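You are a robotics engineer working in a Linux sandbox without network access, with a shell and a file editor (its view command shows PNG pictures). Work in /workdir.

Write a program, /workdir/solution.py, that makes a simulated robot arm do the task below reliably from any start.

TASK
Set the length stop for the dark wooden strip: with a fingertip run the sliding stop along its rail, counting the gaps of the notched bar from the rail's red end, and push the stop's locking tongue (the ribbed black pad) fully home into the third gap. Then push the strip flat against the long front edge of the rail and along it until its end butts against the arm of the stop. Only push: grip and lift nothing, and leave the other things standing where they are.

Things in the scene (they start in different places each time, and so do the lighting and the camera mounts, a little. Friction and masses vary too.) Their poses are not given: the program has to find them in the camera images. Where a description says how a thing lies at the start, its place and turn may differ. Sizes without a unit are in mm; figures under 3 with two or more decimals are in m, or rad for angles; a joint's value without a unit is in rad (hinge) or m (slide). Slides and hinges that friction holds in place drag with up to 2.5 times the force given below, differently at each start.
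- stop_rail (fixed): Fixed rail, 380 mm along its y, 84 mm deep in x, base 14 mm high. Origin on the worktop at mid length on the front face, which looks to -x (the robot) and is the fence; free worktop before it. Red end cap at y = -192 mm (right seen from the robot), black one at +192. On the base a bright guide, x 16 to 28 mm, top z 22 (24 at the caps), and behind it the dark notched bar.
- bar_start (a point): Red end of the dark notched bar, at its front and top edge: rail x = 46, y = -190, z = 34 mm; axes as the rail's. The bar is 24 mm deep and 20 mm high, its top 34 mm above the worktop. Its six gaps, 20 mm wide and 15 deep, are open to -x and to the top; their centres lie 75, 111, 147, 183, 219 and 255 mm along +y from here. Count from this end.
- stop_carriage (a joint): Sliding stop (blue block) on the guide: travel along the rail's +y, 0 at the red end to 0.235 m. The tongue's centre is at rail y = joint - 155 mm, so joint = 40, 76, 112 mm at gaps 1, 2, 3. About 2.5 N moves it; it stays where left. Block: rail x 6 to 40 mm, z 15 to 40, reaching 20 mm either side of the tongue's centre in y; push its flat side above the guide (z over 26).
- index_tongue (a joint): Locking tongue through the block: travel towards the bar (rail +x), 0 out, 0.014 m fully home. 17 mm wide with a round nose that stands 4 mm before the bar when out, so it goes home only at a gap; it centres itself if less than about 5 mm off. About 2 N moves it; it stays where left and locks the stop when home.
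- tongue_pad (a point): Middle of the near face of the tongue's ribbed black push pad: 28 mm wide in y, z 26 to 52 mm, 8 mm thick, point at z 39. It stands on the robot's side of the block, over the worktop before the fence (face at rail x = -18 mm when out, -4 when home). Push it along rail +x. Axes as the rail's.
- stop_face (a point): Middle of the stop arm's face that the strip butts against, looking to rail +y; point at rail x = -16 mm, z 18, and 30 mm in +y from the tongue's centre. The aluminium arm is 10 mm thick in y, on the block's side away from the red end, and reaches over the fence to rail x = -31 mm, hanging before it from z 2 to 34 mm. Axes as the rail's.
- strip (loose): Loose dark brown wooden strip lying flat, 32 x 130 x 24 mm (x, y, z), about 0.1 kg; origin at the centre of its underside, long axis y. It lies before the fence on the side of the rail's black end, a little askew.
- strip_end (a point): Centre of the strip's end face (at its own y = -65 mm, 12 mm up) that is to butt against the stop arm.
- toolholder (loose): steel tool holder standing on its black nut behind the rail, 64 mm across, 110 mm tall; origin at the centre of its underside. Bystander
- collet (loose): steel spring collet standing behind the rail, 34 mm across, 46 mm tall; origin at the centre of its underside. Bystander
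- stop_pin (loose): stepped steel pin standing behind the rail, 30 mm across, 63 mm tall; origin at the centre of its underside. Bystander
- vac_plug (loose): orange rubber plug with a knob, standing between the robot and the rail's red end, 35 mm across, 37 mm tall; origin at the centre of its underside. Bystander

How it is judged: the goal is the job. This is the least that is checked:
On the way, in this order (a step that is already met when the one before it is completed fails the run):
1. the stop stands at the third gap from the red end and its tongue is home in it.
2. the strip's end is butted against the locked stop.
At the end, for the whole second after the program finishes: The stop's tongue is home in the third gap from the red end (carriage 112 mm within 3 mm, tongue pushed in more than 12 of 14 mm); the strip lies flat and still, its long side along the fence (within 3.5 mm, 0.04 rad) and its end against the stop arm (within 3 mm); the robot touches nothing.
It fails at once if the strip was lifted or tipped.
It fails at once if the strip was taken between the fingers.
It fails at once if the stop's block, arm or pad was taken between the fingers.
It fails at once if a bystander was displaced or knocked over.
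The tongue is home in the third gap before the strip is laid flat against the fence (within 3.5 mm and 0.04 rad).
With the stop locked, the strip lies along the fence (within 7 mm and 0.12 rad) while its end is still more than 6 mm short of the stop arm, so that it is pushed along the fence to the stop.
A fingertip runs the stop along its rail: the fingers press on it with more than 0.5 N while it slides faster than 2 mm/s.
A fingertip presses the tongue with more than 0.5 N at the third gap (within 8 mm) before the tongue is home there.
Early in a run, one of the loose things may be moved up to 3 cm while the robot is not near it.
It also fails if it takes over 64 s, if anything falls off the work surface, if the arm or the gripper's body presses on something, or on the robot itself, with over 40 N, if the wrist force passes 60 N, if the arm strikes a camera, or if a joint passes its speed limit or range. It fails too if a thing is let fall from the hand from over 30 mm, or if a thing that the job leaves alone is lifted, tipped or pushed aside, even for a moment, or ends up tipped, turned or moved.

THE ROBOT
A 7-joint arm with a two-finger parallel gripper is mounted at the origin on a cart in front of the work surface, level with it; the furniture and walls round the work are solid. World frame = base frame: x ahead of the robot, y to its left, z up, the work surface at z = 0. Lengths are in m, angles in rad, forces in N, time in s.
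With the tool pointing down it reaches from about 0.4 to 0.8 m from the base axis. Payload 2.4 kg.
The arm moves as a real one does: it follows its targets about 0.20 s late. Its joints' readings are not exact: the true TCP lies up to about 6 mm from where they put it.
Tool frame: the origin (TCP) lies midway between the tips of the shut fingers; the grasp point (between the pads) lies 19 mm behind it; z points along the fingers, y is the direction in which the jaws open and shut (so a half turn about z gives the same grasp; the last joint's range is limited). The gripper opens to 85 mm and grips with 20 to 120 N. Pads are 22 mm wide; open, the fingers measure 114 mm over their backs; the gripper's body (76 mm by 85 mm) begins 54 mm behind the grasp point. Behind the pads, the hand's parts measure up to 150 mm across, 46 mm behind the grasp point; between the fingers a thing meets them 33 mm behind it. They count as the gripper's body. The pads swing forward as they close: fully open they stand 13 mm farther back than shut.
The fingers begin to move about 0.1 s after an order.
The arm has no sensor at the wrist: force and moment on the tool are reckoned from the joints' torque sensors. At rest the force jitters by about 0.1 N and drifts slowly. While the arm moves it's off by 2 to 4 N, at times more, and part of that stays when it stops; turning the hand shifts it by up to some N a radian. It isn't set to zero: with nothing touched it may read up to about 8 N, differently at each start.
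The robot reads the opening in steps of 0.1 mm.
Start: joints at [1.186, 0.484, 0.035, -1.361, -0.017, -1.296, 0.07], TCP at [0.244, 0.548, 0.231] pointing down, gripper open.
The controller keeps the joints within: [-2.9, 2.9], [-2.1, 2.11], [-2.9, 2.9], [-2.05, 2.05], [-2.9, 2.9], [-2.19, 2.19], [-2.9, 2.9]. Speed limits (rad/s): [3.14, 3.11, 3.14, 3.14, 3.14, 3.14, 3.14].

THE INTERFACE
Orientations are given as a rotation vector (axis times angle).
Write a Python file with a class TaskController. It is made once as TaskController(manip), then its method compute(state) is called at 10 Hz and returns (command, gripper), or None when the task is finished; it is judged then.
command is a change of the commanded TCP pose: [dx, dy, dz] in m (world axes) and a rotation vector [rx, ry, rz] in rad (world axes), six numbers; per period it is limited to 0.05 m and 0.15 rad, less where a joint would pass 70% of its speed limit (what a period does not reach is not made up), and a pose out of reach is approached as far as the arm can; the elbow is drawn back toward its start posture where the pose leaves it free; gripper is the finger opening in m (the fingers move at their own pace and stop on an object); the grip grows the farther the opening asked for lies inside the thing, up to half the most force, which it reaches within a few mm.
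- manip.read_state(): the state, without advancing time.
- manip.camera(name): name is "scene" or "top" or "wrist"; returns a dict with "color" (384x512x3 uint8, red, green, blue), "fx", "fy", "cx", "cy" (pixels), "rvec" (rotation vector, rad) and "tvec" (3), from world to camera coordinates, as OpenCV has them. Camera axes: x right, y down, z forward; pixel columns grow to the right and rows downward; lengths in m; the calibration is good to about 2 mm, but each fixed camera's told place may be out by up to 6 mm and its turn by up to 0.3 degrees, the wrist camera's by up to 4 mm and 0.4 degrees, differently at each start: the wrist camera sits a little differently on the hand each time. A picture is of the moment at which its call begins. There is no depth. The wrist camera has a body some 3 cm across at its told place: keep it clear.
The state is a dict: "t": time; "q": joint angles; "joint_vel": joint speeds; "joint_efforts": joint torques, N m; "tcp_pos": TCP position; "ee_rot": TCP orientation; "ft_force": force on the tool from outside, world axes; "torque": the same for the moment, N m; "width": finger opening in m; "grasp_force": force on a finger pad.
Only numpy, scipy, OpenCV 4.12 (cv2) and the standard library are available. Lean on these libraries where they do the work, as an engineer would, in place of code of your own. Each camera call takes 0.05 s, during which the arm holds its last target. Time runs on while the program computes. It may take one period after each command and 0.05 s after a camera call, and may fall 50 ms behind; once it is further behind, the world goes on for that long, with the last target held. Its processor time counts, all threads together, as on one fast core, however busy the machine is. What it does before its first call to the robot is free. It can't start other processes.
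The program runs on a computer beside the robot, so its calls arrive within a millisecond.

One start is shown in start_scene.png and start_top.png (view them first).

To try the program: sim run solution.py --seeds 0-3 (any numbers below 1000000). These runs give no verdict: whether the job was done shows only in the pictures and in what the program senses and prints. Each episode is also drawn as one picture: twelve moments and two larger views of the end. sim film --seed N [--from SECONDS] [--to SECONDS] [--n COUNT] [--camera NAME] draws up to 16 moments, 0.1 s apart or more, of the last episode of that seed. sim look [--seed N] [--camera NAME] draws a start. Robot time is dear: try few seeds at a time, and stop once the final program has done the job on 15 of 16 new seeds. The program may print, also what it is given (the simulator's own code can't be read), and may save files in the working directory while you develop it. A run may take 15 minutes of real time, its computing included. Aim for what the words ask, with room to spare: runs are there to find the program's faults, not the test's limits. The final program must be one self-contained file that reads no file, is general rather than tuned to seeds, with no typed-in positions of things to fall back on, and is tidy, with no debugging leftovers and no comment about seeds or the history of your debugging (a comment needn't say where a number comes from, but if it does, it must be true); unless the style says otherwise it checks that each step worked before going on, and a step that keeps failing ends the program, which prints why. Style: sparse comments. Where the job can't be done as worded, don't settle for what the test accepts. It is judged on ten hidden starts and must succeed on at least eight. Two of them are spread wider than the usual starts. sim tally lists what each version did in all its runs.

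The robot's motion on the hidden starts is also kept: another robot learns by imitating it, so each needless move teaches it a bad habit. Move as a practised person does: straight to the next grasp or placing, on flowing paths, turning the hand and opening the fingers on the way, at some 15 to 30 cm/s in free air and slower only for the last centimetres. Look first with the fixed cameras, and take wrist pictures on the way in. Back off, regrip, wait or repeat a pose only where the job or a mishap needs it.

View /workdir/start_scene.png

View /workdir/start_top.png

```bash
cd /workdir; ls -la; sim --help; nproc; python3 -c "import cv2,scipy,numpy;print(cv2.__version__,scipy.__version__,numpy.__version__)"; pip list 2>/dev/null
```

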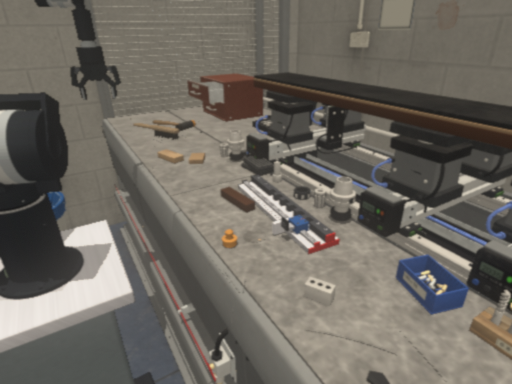

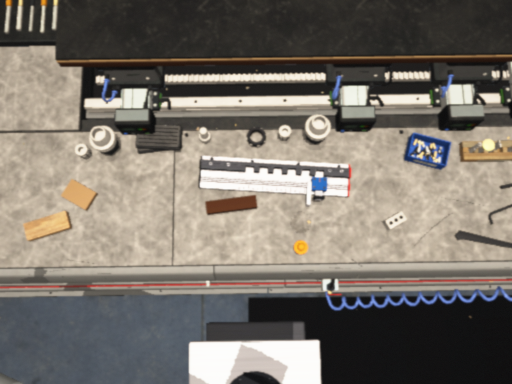

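```text
total 496
drwxr-xr-x  3 agent agent   4096 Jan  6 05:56 .
drwxr-xr-x 23 root  root    4096 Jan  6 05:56 ..
drwxr-xr-x  2 agent agent   4096 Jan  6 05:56 pics
-rw-r--r--  1 agent agent 243460 Jan  1  1970 start_scene.png
-rw-r--r--  1 agent agent 248273 Jan  1  1970 start_top.png
usage: sim [-h] {run,look,film,tally} ...

positional arguments:
  {run,look,film,tally}

options:
  -h, --help            show this help message and exit
4
4.12.0 1.16.1 2.3.5
```

```bash
cd /workdir; for c in run look film tally; do sim $c --help; done; ls pics; sim tally
```

```bash
cd /workdir; python3 -c "
import cv2
a=cv2.imread('start_top.png');print(a.shape)
cv2.imwrite('pics/z.png',cv2.resize(a[110:270,180:380],None,fx=6,fy=6,interpolation=cv2.INTER_CUBIC))
a=cv2.imread('start_scene.png')
cv2.imwrite('pics/z2.png',cv2.resize(a[140:290,190:390],None,fx=6,fy=6,interpolation=cv2.INTER_CUBIC))"
```

View /workdir/pics/z.png

View /workdir/pics/z2.png

```text
usage: sim run [-h] [--seeds SEEDS] [--film] program

positional arguments:
  program

options:
  -h, --help     show this help message and exit
  --seeds SEEDS
  --film
usage: sim look [-h] [--seed SEED] [--camera CAMERA]

options:
  -h, --help       show this help message and exit
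  --seed SEED
  --camera CAMERA
usage: sim film [-h] [--seed SEED] [--from START] [--to STOP] [--n N]
                [--camera CAMERA]

options:
  -h, --help       show this help message and exit
  --seed SEED
  --from START
  --to STOP
  --n N
  --camera CAMERA
usage: sim tally [-h] [program]

positional arguments:
  program

options:
  -h, --help  show this help message and exit
no runs yet
```

```text
(384, 512, 3)
```

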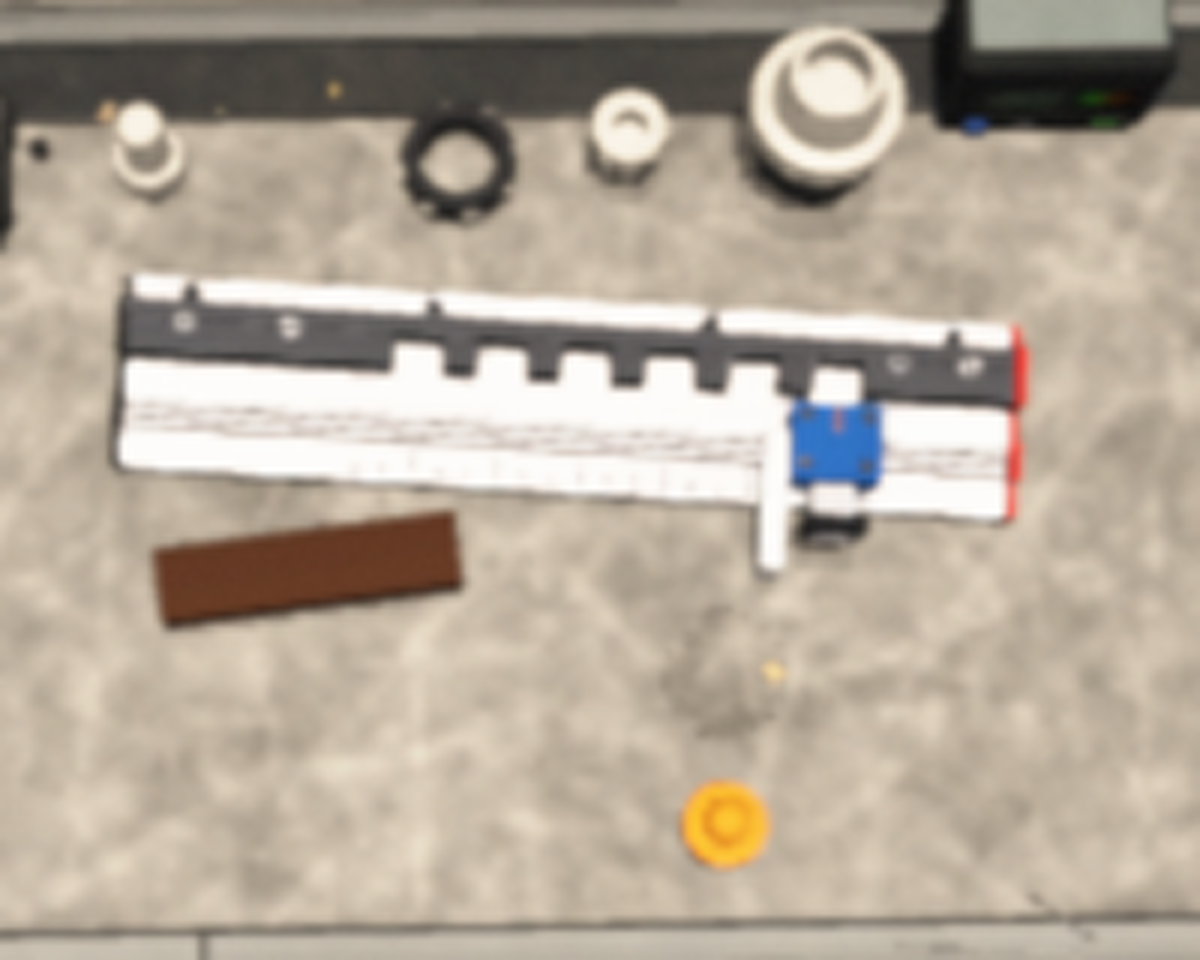

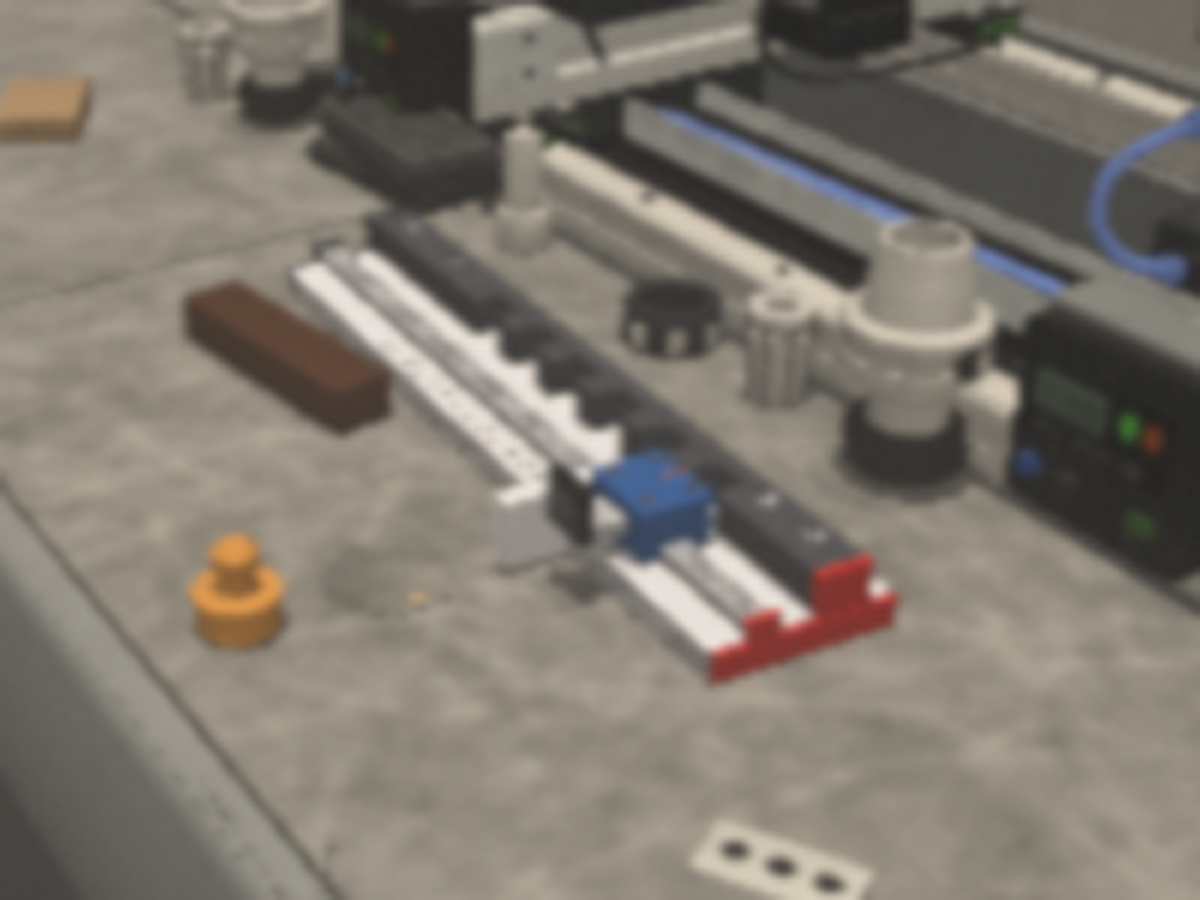

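```bash
cd /workdir; time sim look --seed 1 --camera top; sim look --seed 1 --camera wrist; sim look --seed 2; ls pics
```

```text
picture: /workdir/pics/look_1.png
picture: /workdir/pics/look_2.png
picture: /workdir/pics/look_3.png
look_1.png
look_2.png
look_3.png
z.png
z2.png

real	0m10.031s
user	0m0.033s
sys	0m0.020s
```

View /workdir/pics/look_1.png

View /workdir/pics/look_2.png

View /workdir/pics/look_3.png

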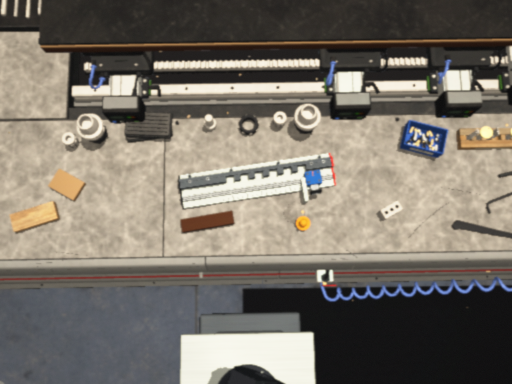

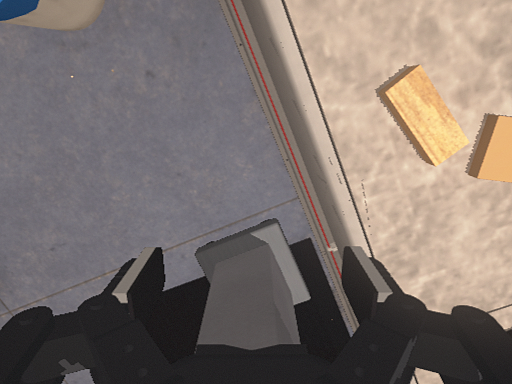

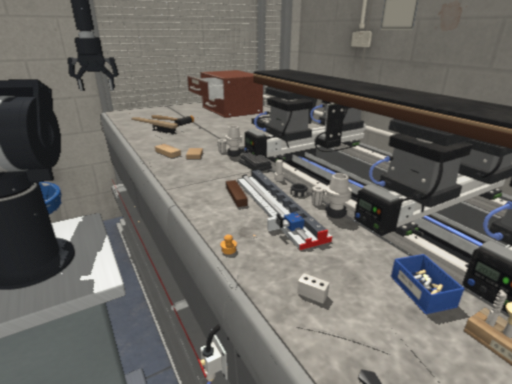

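```bash
cd /workdir; mkdir -p data; cat > probe0.py <<'E'
import numpy as np, pickle, os, hashlib
class TaskController:
    def __init__(s, m): s.m=m
    def compute(s, st):
        d={n:s.m.camera(n) for n in ("top","scene","wrist")}
        d['top2']=s.m.camera('top')
        d['state']=st
        h=hashlib.md5(np.asarray(d['top']['tvec']).tobytes()).hexdigest()[:6]
        pickle.dump(d,open(f'/workdir/data/s_{h}.pkl','wb'))
        print(h, st)
        for n in ("top","scene","wrist"): print(n,{k:v for k,v in d[n].items() if k!='color'})
        return None
E
time sim run probe0.py --seeds 0-7; ls data
```

```text
seed 0: ran (1.5 s)
  peaks (forces smoothed over 0.04 s; joint_speed as a share of its limit): {'wrist_N': 0.02, 'joint_speed': 0.0}
  printed:
    cbf213 {'t': 0.0, 'q': array([ 1.18569078,  0.48451523,  0.03538531, -1.3610535 , -0.01701115,
           -1.29652273,  0.07011747]), 'joint_vel': array([-0.00165524, -0.00059015, -0.00130763,  0.00063318,  0.00042133,
            0.00269   ,  0.00033267]), 'joint_efforts': array([  0.77570768, -41.28387238,  -1.07736374,  16.8824999 ,
            -0.24311711,  -0.80518352,  -0.13857639]), 'tcp_pos': array([0.2439032 , 0.54813124, 0.23122319]), 'ee_rot': array([ 2.63456512e+00,  1.71126590e+00, -3.53086489e-04]), 'ft_force': array([ 2.12692949,  2.1664311 , -3.50619625]), 'torque': array([ 0.25813564, -0.49778132, -0.15298212]), 'grasp_force': 0.0, 'width': 0.085428}
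    top {'fx': 539.457633132613, 'fy': 539.457633132613, 'cx': 258.7549390191925, 'cy': 186.52271682559586, 'rvec': array([ 2.1065181 , -2.11549464,  0.22470826]), 'tvec': array([-0.00914941,  0.52684547,  1.25923439])}
    scene {'fx': 333.49842422676835, 'fy': 333.49842422676835, 'cx': 257.8219194829375, 'cy': 193.5924823381921, 'rvec': array([ 1.94936683, -0.55259797,  0.30972414]), 'tvec': array([-0.45025595,  0.15698054,  0.67825717])}
    wrist {'fx': 305.17085760093204, 'fy': 305.17085760093204, 'cx': 255.05847967367518, 'cy': 187.66964302161085, 'rvec': array([-2.78024354,  0.59205093,  0.09021428]), 'tvec': array([0.00084113, 0.53456075, 0.55950887])}
seed 1: ran (1.5 s)
  peaks (forces smoothed over 0.04 s; joint_speed as a share of its limit): {'wrist_N': 0.02, 'joint_speed': 0.0}
  printed:
    7369c7 {'t': 0.0, 'q': array([ 1.18570196,  0.48452548,  0.03536971, -1.36106463, -0.01700799,
           -1.29649316,  0.07009537]), 'joint_vel': array([-1.41496641e-03,  2.00672489e-05,  1.82724756e-03,  2.05464367e-03,
            6.27589642e-04,  1.44277428e-03,  8.03419468e-04]), 'joint_efforts': array([  0.8857141 , -39.49226199,  -0.61310083,  17.98430499,
            -0.60335049,   0.62685636,  -0.16107862]), 'tcp_pos': array([0.24390491, 0.5481338 , 0.23121325]), 'ee_rot': array([ 2.63455050e+00,  1.71129163e+00, -3.39528045e-04]), 'ft_force': array([-0.20825247, -3.43534473, -0.9410847 ]), 'torque': array([-0.14242035,  0.04173477, -0.16527954]), 'grasp_force': 0.0, 'width': 0.085428}
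    top {'fx': 539.457633132613, 'fy': 539.457633132613, 'cx': 258.7549390191925, 'cy': 186.52271682559586, 'rvec': array([ 2.10606198, -2.14580568,  0.20378787]), 'tvec': array([-0.01905475,  0.49520469,  1.26724541])}
    scene {'fx': 333.49842422676835, 'fy': 333.49842422676835, 'cx': 257.8219194829375, 'cy': 193.5924823381921, 'rvec': array([ 1.95735129, -0.54272897,  0.33946406]), 'tvec': array([-0.46911169,  0.1584434 ,  0.650411  ])}
    wrist {'fx': 305.17085760093204, 'fy': 305.17085760093204, 'cx': 255.05847967367518, 'cy': 187.66964302161085, 'rvec': array([-2.78024354,  0.59205093,  0.09021428]), 'tvec': array([0.00084146, 0.53456169, 0.55950531])}
seed 2: ran (1.5 s)
  peaks (forces smoothed over 0.04 s; joint_speed as a share of its limit): {'wrist_N': 0.02, 'joint_speed': 0.0}
  printed:
    95e044 {'t': 0.0, 'q': array([ 1.18571701,  0.48452586,  0.03537691, -1.36105454, -0.01702015,
           -1.29648419,  0.07010282]), 'joint_vel': array([ 0.00101216,  0.00067565,  0.00103787, -0.00056471,  0.00042475,
            0.00060438,  0.0002955 ]), 'joint_efforts': array([-4.20805720e-02, -4.11761406e+01, -1.80433076e+00,  1.79627619e+01,
           -1.02578858e+00, -1.52549357e-02, -2.01737448e-02]), 'tcp_pos': array([0.24389926, 0.54814503, 0.23121718]), 'ee_rot': array([ 2.63453973e+00,  1.71131665e+00, -3.08013072e-04]), 'ft_force': array([-0.17620416, -0.1826779 , -3.37352266]), 'torque': array([ 0.13318316,  0.22756012, -0.02304326]), 'grasp_force': 0.0, 'width': 0.085428}
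    top {'fx': 539.457633132613, 'fy': 539.457633132613, 'cx': 258.7549390191925, 'cy': 186.52271682559586, 'rvec': array([ 2.08399684, -2.13738092,  0.21193098]), 'tvec': array([-0.0105077 ,  0.5120664 ,  1.28873638])}
    scene {'fx': 333.49842422676835, 'fy': 333.49842422676835, 'cx': 257.8219194829375, 'cy': 193.5924823381921, 'rvec': array([ 1.97094663, -0.53255386,  0.33870148]), 'tvec': array([-0.45894006,  0.14067441,  0.68086575])}
    wrist {'fx': 305.17085760093204, 'fy': 305.17085760093204, 'cx': 255.05847967367518, 'cy': 187.66964302161085, 'rvec': array([-2.78024354,  0.59205093,  0.09021428]), 'tvec': array([0.00084644, 0.53456787, 0.5595003 ])}
seed 3: ran (1.5 s)
  peaks (forces smoothed over 0.04 s; joint_speed as a share of its limit): {'wrist_N': 0.02, 'joint_speed': 0.0}
  printed:
    4615b2 {'t': 0.0, 'q': array([ 1.18570617,  0.48452385,  0.03536574, -1.36105581, -0.01699294,
           -1.29649905,  0.07010635]), 'joint_vel': array([ 1.54471010e-04,  9.99944841e-04, -2.71084713e-04, -1.82142001e-04,
           -3.71310758e-04, -8.04217200e-04,  8.12272233e-05]), 'joint_efforts': array([ 5.96462164e-01, -3.81003756e+01, -1.02802000e+00,  1.53691309e+01,
           -2.91896312e-01, -3.44715634e-01, -1.72196204e-02]), 'tcp_pos': array([0.24390089, 0.54813688, 0.23121718]), 'ee_rot': array([ 2.63457357e+00,  1.71127943e+00, -3.45748837e-04]), 'ft_force': array([1.43909446, 0.9026246 , 1.90872136]), 'torque': array([ 0.11834823, -0.14264732, -0.03581013]), 'grasp_force': 0.0, 'width': 0.085428}
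    top {'fx': 539.457633132613, 'fy': 539.457633132613, 'cx': 258.7549390191925, 'cy': 186.52271682559586, 'rvec': array([ 2.10462212, -2.13169848,  0.20083738]), 'tvec': array([-0.01725737,  0.50992563,  1.28704899])}
    scene {'fx': 333.49842422676835, 'fy': 333.49842422676835, 'cx': 257.8219194829375, 'cy': 193.5924823381921, 'rvec': array([ 1.97007521, -0.48804092,  0.3424589 ]), 'tvec': array([-0.45378805,  0.14532729,  0.67569982])}
    wrist {'fx': 305.17085760093204, 'fy': 305.17085760093204, 'cx': 255.05847967367518, 'cy': 187.66964302161085, 'rvec': array([-2.78024354,  0.59205093,  0.09021428]), 'tvec': array([0.00084294, 0.53456296, 0.5595074 ])}
seed 4: ran (1.5 s)
  peaks (forces smoothed over 0.04 s; joint_speed as a share of its limit): {'wrist_N': 0.02, 'joint_speed': 0.0}
  printed:
    646d2a {'t': 0.0, 'q': array([ 1.18570459,  0.48452595,  0.03537375, -1.36104685, -0.01700566,
           -1.29649981,  0.07008208]), 'joint_vel': array([-4.87191175e-04, -6.39312159e-04, -7.01167566e-04,  1.02069645e-03,
            2.58877965e-04, -1.33596427e-04,  7.69669513e-05]), 'joint_efforts': array([ -1.96403003, -39.78388662,  -3.14820621,  18.0699481 ,
            -1.89835151,   0.76449384,  -0.27745986]), 'tcp_pos': array([0.24390288, 0.54814086, 0.23121964]), 'ee_rot': array([ 2.63454274e+00,  1.71132137e+00, -3.29910366e-04]), 'ft_force': array([-4.61178926, -1.2120874 , -0.91999553]), 'torque': array([-0.11723385,  0.70230692, -0.25705741]), 'grasp_force': 0.0, 'width': 0.085428}
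    top {'fx': 539.457633132613, 'fy': 539.457633132613, 'cx': 258.7549390191925, 'cy': 186.52271682559586, 'rvec': array([ 2.03166517, -2.1855905 ,  0.2266633 ]), 'tvec': array([0.00522089, 0.53013992, 1.25000803])}
    scene {'fx': 333.49842422676835, 'fy': 333.49842422676835, 'cx': 257.8219194829375, 'cy': 193.5924823381921, 'rvec': array([ 1.99582818, -0.54679996,  0.33591774]), 'tvec': array([-0.4643571 ,  0.15033847,  0.66497472])}
    wrist {'fx': 305.17085760093204, 'fy': 305.17085760093204, 'cx': 255.05847967367518, 'cy': 187.66964302161085, 'rvec': array([-2.78024354,  0.59205093,  0.09021428]), 'tvec': array([0.00083984, 0.53455997, 0.55950491])}
seed 5: ran (1.5 s)
  peaks (forces smoothed over 0.04 s; joint_speed as a share of its limit): {'wrist_N': 0.02, 'joint_speed': 0.0}
  printed:
    5d8218 {'t': 0.0, 'q': array([ 1.18570701,  0.4845141 ,  0.03537084, -1.36107286, -0.01700353,
           -1.29651386,  0.07007869]), 'joint_vel': array([-0.00081805, -0.00136616,  0.00055284,  0.00060756,  0.00035296,
           -0.00187681, -0.0008757 ]), 'joint_efforts': array([ -0.05477865, -39.96393542,  -1.3458257 ,  18.06747462,
            -0.2279052 ,   0.9160253 ,   0.4492064 ]), 'tcp_pos': array([0.243897  , 0.54812678, 0.2312166 ]), 'ee_rot': array([ 2.63452610e+00,  1.71131632e+00, -3.65734540e-04]), 'ft_force': array([-0.30358644, -2.25731769, -0.73039956]), 'torque': array([-0.66321873, -0.04890819,  0.44290223]), 'grasp_force': 0.0, 'width': 0.085428}
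    top {'fx': 539.457633132613, 'fy': 539.457633132613, 'cx': 258.7549390191925, 'cy': 186.52271682559586, 'rvec': array([ 2.06736765, -2.14514706,  0.23056515]), 'tvec': array([-0.0078821 ,  0.51795644,  1.28212909])}
    scene {'fx': 333.49842422676835, 'fy': 333.49842422676835, 'cx': 257.8219194829375, 'cy': 193.5924823381921, 'rvec': array([ 1.92652187, -0.56040474,  0.34609304]), 'tvec': array([-0.46133845,  0.18252017,  0.63700197])}
    wrist {'fx': 305.17085760093204, 'fy': 305.17085760093204, 'cx': 255.05847967367518, 'cy': 187.66964302161085, 'rvec': array([-2.78024354,  0.59205093,  0.09021428]), 'tvec': array([0.0008464 , 0.53456744, 0.55950282])}
seed 6: ran (1.5 s)
  peaks (forces smoothed over 0.04 s; joint_speed as a share of its limit): {'wrist_N': 0.02, 'joint_speed': 0.0}
  printed:
    e2861d {'t': 0.0, 'q': array([ 1.18568977,  0.48451226,  0.03537044, -1.36106061, -0.01702387,
           -1.29648612,  0.07009804]), 'joint_vel': array([ 9.62029385e-05, -7.67943050e-04, -4.71166294e-04,  1.14223433e-03,
           -3.68812495e-05, -2.33984170e-04,  2.32573402e-04]), 'joint_efforts': array([ -1.28151583, -39.07166293,  -2.84684361,  15.32543688,
            -0.89518022,  -0.88181443,   0.2486104 ]), 'tcp_pos': array([0.24391739, 0.54813369, 0.23122342]), 'ee_rot': array([ 2.63456095e+00,  1.71127972e+00, -2.94463071e-04]), 'ft_force': array([-0.33746815,  3.49282934,  0.22995302]), 'torque': array([0.48718375, 0.03267548, 0.24983696]), 'grasp_force': 0.0, 'width': 0.085428}
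    top {'fx': 539.457633132613, 'fy': 539.457633132613, 'cx': 258.7549390191925, 'cy': 186.52271682559586, 'rvec': array([ 2.13886657, -2.08925655,  0.21086488]), 'tvec': array([-0.04500043,  0.50340972,  1.28994403])}
    scene {'fx': 333.49842422676835, 'fy': 333.49842422676835, 'cx': 257.8219194829375, 'cy': 193.5924823381921, 'rvec': array([ 1.96347096, -0.55494269,  0.32244116]), 'tvec': array([-0.45902644,  0.18214421,  0.65682872])}
    wrist {'fx': 305.17085760093204, 'fy': 305.17085760093204, 'cx': 255.05847967367518, 'cy': 187.66964302161085, 'rvec': array([-2.78024354,  0.59205093,  0.09021428]), 'tvec': array([0.00084163, 0.53456171, 0.55950635])}
seed 7: ran (1.5 s)
  peaks (forces smoothed over 0.04 s; joint_speed as a share of its limit): {'wrist_N': 0.02, 'joint_speed': 0.0}
  printed:
    4374b6 {'t': 0.0, 'q': array([ 1.18569387,  0.48452633,  0.03536805, -1.36107716, -0.01700557,
           -1.29651024,  0.07009745]), 'joint_vel': array([ 6.22629726e-05,  2.34583488e-04,  1.40158479e-03, -3.08509581e-04,
            2.34180901e-04,  8.38373083e-04, -5.38345439e-04]), 'joint_efforts': array([ 1.05562398e+00, -3.91702330e+01, -4.99304023e-01,  1.73098414e+01,
           -2.47654360e-01,  4.75709636e-01,  2.18522544e-03]), 'tcp_pos': array([0.24390567, 0.54812155, 0.2312078 ]), 'ee_rot': array([ 2.63454656e+00,  1.71126642e+00, -3.79337651e-04]), 'ft_force': array([ 0.85432457, -2.33873548,  0.03041187]), 'torque': array([-0.27469936, -0.09172473,  0.00845164]), 'grasp_force': 0.0, 'width': 0.085428}
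    top {'fx': 539.457633132613, 'fy': 539.457633132613, 'cx': 258.7549390191925, 'cy': 186.52271682559586, 'rvec': array([ 2.11675623, -2.14465133,  0.2355905 ]), 'tvec': array([-0.03938291,  0.50629483,  1.25906944])}
    scene {'fx': 333.49842422676835, 'fy': 333.49842422676835, 'cx': 257.8219194829375, 'cy': 193.5924823381921, 'rvec': array([ 1.9164463 , -0.57361646,  0.3558848 ]), 'tvec': array([-0.4621805 ,  0.17453802,  0.65441833])}
    wrist {'fx': 305.17085760093204, 'fy': 305.17085760093204, 'cx': 255.05847967367518, 'cy': 187.66964302161085, 'rvec': array([-2.78024354,  0.59205093,  0.09021428]), 'tvec': array([0.00083978, 0.53456004, 0.5595041 ])}
8 run
s_4374b6.pkl
s_4615b2.pkl
s_5d8218.pkl
s_646d2a.pkl
s_7369c7.pkl
s_95e044.pkl
s_cbf213.pkl
s_e2861d.pkl

real	0m20.680s
user	0m0.042s
sys	0m0.000s
```

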